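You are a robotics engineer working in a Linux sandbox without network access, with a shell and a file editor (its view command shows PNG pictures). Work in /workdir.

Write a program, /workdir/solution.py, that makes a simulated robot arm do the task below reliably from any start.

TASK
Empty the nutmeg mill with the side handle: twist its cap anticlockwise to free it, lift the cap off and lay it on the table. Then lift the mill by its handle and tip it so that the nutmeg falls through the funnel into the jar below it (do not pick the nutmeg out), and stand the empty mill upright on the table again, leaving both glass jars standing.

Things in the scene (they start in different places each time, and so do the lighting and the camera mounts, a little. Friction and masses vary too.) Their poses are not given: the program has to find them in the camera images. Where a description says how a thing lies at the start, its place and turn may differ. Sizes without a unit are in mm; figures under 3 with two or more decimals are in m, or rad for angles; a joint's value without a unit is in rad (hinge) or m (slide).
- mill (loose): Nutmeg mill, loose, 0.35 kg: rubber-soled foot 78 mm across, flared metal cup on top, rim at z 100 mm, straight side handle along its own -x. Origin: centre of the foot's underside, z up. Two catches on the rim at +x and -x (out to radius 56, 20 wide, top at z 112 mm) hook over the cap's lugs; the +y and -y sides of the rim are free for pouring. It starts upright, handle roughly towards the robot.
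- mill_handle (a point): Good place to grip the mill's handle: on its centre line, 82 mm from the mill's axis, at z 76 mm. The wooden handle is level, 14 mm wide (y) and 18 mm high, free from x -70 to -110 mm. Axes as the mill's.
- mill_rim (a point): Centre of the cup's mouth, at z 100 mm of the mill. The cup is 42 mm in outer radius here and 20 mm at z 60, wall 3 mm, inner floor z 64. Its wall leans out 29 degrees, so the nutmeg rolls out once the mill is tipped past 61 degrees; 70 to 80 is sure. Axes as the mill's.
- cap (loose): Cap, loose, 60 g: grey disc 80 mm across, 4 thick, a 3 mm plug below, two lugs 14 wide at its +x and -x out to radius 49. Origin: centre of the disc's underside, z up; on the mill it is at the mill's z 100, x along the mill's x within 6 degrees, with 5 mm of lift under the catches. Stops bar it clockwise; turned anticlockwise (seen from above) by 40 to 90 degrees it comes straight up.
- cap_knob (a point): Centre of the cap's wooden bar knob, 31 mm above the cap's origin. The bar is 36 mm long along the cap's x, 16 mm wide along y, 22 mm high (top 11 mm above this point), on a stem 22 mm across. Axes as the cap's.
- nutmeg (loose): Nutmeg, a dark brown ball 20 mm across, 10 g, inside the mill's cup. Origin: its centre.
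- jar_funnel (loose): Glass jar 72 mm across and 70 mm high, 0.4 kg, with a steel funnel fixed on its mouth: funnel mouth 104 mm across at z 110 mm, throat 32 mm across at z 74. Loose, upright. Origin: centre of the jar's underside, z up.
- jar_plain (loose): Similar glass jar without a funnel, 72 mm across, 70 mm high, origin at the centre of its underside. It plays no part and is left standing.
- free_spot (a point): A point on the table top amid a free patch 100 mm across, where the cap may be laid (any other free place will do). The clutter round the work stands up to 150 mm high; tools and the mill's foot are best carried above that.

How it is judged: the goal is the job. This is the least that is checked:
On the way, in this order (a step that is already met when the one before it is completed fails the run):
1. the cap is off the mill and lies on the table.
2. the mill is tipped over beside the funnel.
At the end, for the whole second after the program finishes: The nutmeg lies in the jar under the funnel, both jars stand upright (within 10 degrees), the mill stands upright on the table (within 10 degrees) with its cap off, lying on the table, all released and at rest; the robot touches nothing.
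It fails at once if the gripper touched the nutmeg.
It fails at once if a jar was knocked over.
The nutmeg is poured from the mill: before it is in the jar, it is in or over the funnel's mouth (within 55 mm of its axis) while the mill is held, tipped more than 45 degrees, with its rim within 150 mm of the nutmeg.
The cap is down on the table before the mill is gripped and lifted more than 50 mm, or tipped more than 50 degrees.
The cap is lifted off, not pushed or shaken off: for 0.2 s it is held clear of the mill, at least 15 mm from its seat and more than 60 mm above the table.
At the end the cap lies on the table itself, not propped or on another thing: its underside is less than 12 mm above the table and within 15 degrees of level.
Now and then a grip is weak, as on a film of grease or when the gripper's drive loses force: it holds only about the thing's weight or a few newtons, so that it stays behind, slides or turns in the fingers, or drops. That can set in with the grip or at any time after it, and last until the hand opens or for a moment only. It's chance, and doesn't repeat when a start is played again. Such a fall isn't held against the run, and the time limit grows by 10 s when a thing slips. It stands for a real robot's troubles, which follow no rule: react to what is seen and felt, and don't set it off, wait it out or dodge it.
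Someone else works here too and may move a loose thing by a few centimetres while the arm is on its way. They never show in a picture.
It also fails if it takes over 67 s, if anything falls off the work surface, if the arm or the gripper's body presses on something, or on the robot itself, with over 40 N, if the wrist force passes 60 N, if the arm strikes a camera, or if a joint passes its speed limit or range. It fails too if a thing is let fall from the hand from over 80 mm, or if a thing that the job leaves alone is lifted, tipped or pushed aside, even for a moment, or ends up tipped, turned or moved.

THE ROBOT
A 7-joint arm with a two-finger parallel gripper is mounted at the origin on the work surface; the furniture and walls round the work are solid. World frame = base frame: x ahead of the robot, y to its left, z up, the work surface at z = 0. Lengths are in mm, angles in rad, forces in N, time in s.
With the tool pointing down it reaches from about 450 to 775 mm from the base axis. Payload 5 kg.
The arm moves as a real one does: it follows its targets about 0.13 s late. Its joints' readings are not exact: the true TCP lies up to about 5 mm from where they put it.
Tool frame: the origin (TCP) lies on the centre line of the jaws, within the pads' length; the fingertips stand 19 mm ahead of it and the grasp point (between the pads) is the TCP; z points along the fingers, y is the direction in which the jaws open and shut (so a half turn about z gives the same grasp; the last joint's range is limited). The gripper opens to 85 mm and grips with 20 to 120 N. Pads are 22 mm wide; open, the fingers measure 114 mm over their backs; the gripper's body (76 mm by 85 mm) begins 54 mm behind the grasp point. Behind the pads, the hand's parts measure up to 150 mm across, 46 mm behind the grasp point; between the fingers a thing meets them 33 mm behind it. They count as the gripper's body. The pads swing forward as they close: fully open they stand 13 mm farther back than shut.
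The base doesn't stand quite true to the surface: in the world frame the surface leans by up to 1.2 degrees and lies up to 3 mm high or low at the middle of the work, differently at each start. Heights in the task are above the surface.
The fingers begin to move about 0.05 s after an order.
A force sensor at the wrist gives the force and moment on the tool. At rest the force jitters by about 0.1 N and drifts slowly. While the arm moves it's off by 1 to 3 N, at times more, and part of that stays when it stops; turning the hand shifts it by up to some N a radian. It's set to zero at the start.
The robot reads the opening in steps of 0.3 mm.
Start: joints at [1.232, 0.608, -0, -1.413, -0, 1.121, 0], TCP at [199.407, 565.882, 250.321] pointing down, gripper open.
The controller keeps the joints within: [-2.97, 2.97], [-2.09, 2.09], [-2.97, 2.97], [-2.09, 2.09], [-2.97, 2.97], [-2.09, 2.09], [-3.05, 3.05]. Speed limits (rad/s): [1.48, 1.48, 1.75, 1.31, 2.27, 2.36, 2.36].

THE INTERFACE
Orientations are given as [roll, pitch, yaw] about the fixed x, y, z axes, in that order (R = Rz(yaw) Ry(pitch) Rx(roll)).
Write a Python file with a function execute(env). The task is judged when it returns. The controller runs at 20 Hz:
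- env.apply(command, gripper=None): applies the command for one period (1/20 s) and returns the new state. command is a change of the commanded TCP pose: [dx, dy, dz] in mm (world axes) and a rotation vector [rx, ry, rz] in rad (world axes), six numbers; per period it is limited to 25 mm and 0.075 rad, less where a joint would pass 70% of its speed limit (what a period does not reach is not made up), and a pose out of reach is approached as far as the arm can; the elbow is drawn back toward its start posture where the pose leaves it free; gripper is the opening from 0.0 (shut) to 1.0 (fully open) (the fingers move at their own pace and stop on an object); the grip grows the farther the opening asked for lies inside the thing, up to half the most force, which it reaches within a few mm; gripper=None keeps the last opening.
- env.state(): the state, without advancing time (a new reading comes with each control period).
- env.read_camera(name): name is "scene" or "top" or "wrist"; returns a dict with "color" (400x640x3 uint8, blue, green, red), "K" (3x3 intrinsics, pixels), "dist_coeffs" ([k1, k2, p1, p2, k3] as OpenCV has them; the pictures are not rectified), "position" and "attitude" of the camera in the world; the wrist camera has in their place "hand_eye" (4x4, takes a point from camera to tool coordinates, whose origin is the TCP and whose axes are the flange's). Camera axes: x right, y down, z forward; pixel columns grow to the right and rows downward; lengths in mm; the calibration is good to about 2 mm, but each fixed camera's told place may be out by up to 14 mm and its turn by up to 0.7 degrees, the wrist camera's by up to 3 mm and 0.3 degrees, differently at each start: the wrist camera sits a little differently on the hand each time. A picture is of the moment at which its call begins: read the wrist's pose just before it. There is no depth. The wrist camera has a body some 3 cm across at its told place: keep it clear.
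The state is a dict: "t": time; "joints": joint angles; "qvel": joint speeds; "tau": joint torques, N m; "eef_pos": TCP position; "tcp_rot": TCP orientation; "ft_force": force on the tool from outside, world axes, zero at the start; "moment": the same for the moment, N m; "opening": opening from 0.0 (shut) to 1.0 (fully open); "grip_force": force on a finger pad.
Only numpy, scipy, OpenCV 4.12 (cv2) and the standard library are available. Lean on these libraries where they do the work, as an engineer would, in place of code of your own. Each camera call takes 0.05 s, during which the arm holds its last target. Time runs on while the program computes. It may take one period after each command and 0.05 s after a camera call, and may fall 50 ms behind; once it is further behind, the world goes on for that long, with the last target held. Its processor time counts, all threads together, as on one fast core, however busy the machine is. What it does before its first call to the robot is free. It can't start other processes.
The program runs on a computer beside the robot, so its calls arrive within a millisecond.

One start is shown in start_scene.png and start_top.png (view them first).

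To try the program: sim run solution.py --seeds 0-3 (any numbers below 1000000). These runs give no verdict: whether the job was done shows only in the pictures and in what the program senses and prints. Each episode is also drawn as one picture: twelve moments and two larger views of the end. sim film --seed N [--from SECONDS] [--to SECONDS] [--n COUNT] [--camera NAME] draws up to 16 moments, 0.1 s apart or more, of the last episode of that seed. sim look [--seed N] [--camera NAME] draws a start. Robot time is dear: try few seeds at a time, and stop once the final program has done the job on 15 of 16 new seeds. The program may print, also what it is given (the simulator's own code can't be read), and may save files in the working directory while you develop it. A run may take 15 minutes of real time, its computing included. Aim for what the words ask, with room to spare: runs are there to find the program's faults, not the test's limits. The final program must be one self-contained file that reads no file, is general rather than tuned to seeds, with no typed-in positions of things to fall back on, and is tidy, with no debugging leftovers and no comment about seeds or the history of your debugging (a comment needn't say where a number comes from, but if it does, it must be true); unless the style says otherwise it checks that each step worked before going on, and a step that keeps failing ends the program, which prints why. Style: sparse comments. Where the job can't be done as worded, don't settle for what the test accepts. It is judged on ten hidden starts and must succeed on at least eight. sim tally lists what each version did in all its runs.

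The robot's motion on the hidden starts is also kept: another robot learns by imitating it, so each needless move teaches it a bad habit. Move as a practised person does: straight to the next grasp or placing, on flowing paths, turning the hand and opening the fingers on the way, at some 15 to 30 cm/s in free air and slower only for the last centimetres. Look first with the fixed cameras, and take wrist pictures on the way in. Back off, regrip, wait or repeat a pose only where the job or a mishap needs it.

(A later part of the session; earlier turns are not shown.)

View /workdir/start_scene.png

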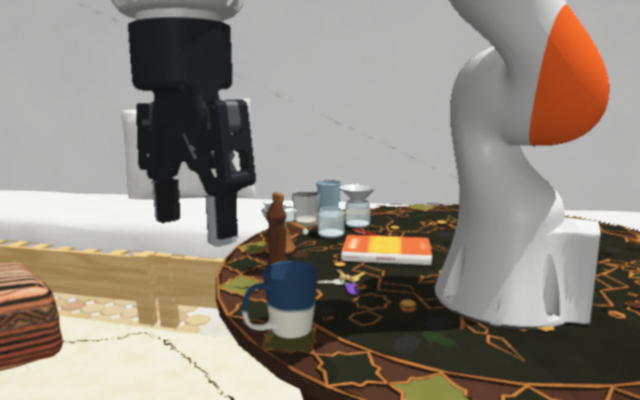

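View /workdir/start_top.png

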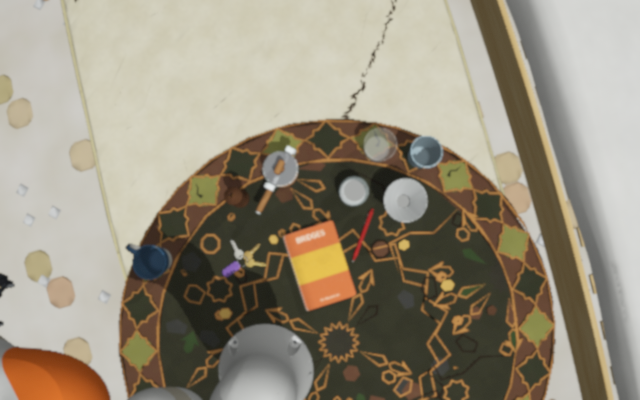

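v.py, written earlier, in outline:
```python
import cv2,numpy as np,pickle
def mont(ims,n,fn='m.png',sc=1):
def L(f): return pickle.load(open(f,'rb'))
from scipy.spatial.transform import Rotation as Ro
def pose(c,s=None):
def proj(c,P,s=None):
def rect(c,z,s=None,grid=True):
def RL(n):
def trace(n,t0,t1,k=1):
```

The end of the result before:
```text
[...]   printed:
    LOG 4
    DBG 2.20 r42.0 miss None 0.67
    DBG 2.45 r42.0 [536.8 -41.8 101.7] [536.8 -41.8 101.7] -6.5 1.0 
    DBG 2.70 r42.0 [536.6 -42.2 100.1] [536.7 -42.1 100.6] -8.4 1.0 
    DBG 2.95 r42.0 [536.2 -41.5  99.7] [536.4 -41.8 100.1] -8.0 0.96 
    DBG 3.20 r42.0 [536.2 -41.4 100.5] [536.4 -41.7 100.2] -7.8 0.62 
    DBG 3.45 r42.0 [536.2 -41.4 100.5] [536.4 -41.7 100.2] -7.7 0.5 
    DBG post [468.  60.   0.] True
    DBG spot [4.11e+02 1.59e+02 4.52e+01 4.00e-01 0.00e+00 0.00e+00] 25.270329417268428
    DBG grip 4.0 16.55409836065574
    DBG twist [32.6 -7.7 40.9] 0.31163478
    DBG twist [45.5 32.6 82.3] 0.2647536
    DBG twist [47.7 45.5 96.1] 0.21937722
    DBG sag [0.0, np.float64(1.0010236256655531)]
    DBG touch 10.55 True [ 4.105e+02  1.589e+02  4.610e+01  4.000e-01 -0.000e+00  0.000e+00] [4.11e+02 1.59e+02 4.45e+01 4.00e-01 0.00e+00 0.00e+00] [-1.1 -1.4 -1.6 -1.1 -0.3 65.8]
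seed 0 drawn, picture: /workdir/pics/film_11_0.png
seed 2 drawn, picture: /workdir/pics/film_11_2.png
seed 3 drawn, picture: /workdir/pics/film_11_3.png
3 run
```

```bash
cd /workdir; python3 - <<'E'
from v import *
o=[]
for n,ts in ((2,(4.4,6.2)),(3,(3.9,6)),(4,(4.1,8.5)),(2,(10.7,11.9)),(3,(10.2,10.5))):
    st,sh=RL(n)
    for nm,s,r in sh:
        if ts[0]<s['t']<ts[1]:
            im=r['color'].copy(); cv2.putText(im,'%d %.2f'%(n,s['t']),(5,25),0,.8,(0,0,255),2); o.append(im)
mont(o,3)
trace(4,3.6,6.2,2); trace(3,7.6,8)
E
```

View /workdir/m.png

```text
3.65 [536.4 -41.7 143.1] [180.   0.  -8.] F [-0.2 -0.8 -0.8] Mt [-5. -7.  6.] o 42.0 g 0.0
3.75 [536.4 -41.7 142.4] [180.   0.  -8.] F [-0.4 -0.2 -0.8] Mt [-10.  -5.   0.] o 36.1 g 0.0
3.85 [536.4 -41.7 142.2] [180.   0.  -8.] F [-0.8 -1.6  0.2] Mt [-442.  -12.   -3.] o 21.3 g 2.3
3.95 [536.5 -41.7 142.4] [-180.   -0.   -8.] F [-2.1  0.   9.6] Mt [  -2. -431.   29.] o 16.8 g 58.4
4.05 [536.5 -41.7 142.4] [-180.   -0.   -8.] F [-2.4 -0.   9.8] Mt [ -37. -446.   31.] o 16.6 g 58.4
4.15 [536.5 -41.7 142.5] [-180.   -0.   -8.] F [-1.9 -0.1  8.8] Mt [ -23. -392.   11.] o 16.6 g 58.4
4.25 [536.5 -41.7 142.6] [-180.   -0.   -8.] F [-0.3 -0.2  1.4] Mt [-37. -12.  25.] o 16.6 g 58.6
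4.35 [536.4 -41.7 143.1] [180.   0.  -7.] F [-0.6 -0.8 -1.4] Mt [-6. -8.  5.] o 16.8 g 50.5
4.45 [536.4 -41.7 143.9] [-180.    0.   -6.] F [-0.5 -0.6  0. ] Mt [-25.  -1.  13.] o 21.0 g 2.9
4.55 [536.4 -41.7 144.4] [180.   0.  -2.] F [ 0.  -0.1 -0.3] Mt [-29.   8.   7.] o 21.0 g 2.7
4.65 [536.8 -41.7 145.1] [180.  -0.   2.] F [-0.6 -0.2 13.5] Mt [ 85. -55.  95.] o 14.5 g 73.0
4.75 [536.8 -41.7 145.1] [180.  -0.   7.] F [ 0.1 -0.6 13.8] Mt [ -6. -27. 111.] o 14.5 g 73.2
4.85 [536.8 -41.8 145.1] [180.  -0.  13.] F [-0.4 -0.1 13.8] Mt [-104.  -17.  122.] o 14.5 g 73.2
4.95 [536.8 -41.8 145.1] [180.  -0.  18.] F [-1.2 -0.4 15. ] Mt [-201.  -33.  109.] o 14.5 g 73.3
5.05 [536.8 -41.8 145.2] [180.  -0.  23.] F [ 0.1 -0.9 15.5] Mt [-296.  -61.  117.] o 14.5 g 73.4
5.15 [536.8 -41.8 145.2] [180.  -0.  28.] F [-0.7 -1.  16.4] Mt [-414. -174.  128.] o 14.5 g 73.5
5.25 [536.9 -41.8 145.2] [180.  -0.  33.] F [-0.9 -1.9 17.4] Mt [-524. -294.  115.] o 14.5 g 73.6
5.35 [536.9 -41.9 145.2] [180.  -0.  38.] F [-0.7 -1.7 18.1] Mt [-607. -412.  135.] o 14.5 g 73.7
5.50 [536.9 -41.9 145.3] [180.  -0.  46.] F [-1.5 -2.6 18.8] Mt [-707. -585.  140.] o 14.5 g 73.9
5.60 [537.  -42.  145.3] [180.  -0.  50.] F [-1.2 -2.6 20.1] Mt [-757. -678.  146.] o 14.5 g 74.0
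5.70 [537.  -42.  145.3] [180.  -0.  54.] F [-1.5 -2.1 21.9] Mt [-798. -723.  168.] o 14.5 g 74.2
5.80 [536.9 -42.  145.3] [180.  -0.  58.] F [-2.7 -3.8 23.4] Mt [ -624. -1115.   236.] o 14.5 g 74.6
5.90 [536.9 -42.1 145.3] [180.  -0.  62.] F [-3.8 -3.5 25.3] Mt [ -561. -1226.   251.] o 14.5 g 74.9
6.00 [536.9 -42.1 145.3] [180.  -0.  67.] F [-3.9 -3.9 26.6] Mt [ -505. -1318.   251.] o 14.5 g 75.1
6.10 [537.  -42.1 145.3] [180.   0.  72.] F [-3.  -4.7 28.4] Mt [ -460. -1415.   271.] o 14.5 g 75.2
6.20 [537.  -42.1 145.3] [180.   0.  77.] F [-3.4 -5.6 29.9] Mt [ -403. -1528.   280.] o 14.5 g 75.4
7.60 [393.  186.   52.8] [180.   0.  -2.] F [-0.2 -0.5 -0.5] Mt [-1.  8.  5.] o 16.3 g 58.6
7.65 [393.  186.   51.5] [180.   0.  -2.] F [-0.5 -0.7 -0.9] Mt [13.  2.  9.] o 16.3 g 58.6
7.70 [393.  186.   50.5] [180.   0.  -2.] F [-0.2 -0.3 -1.1] Mt [16. -2. -1.] o 16.3 g 58.6
7.75 [393.  186.   49.6] [180.   0.  -2.] F [-0.2 -0.4 -1.1] Mt [ 6. -7. -3.] o 16.3 g 58.6
7.80 [393.  186.   48.9] [180.   0.  -2.] F [-5.5 -2.4 31.7] Mt [-534. -922.   25.] o 16.3 g 62.2
7.85 [393.1 186.   48.5] [180.   0.  -2.] F [-8.8 -4.2 50.2] Mt [ -966. -1665.    26.] o 16.3 g 66.6
7.90 [393.  186.   48.4] [180.   0.  -2.] F [-0.8 -0.6 -1.1] Mt [  5. -24.  -1.] o 22.2 g 0.0
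7.95 [393.  186.   48.6] [-180.   -0.   -2.] F [-0.5 -0.5  0.2] Mt [-3. -4. -3.] o 29.6 g 0.0
8.00 [393.  186.   48.7] [180.  -0.  -2.] F [-0.1 -0.6  0.2] Mt [ 2. 13.  9.] o 33.7 g 0.0
```

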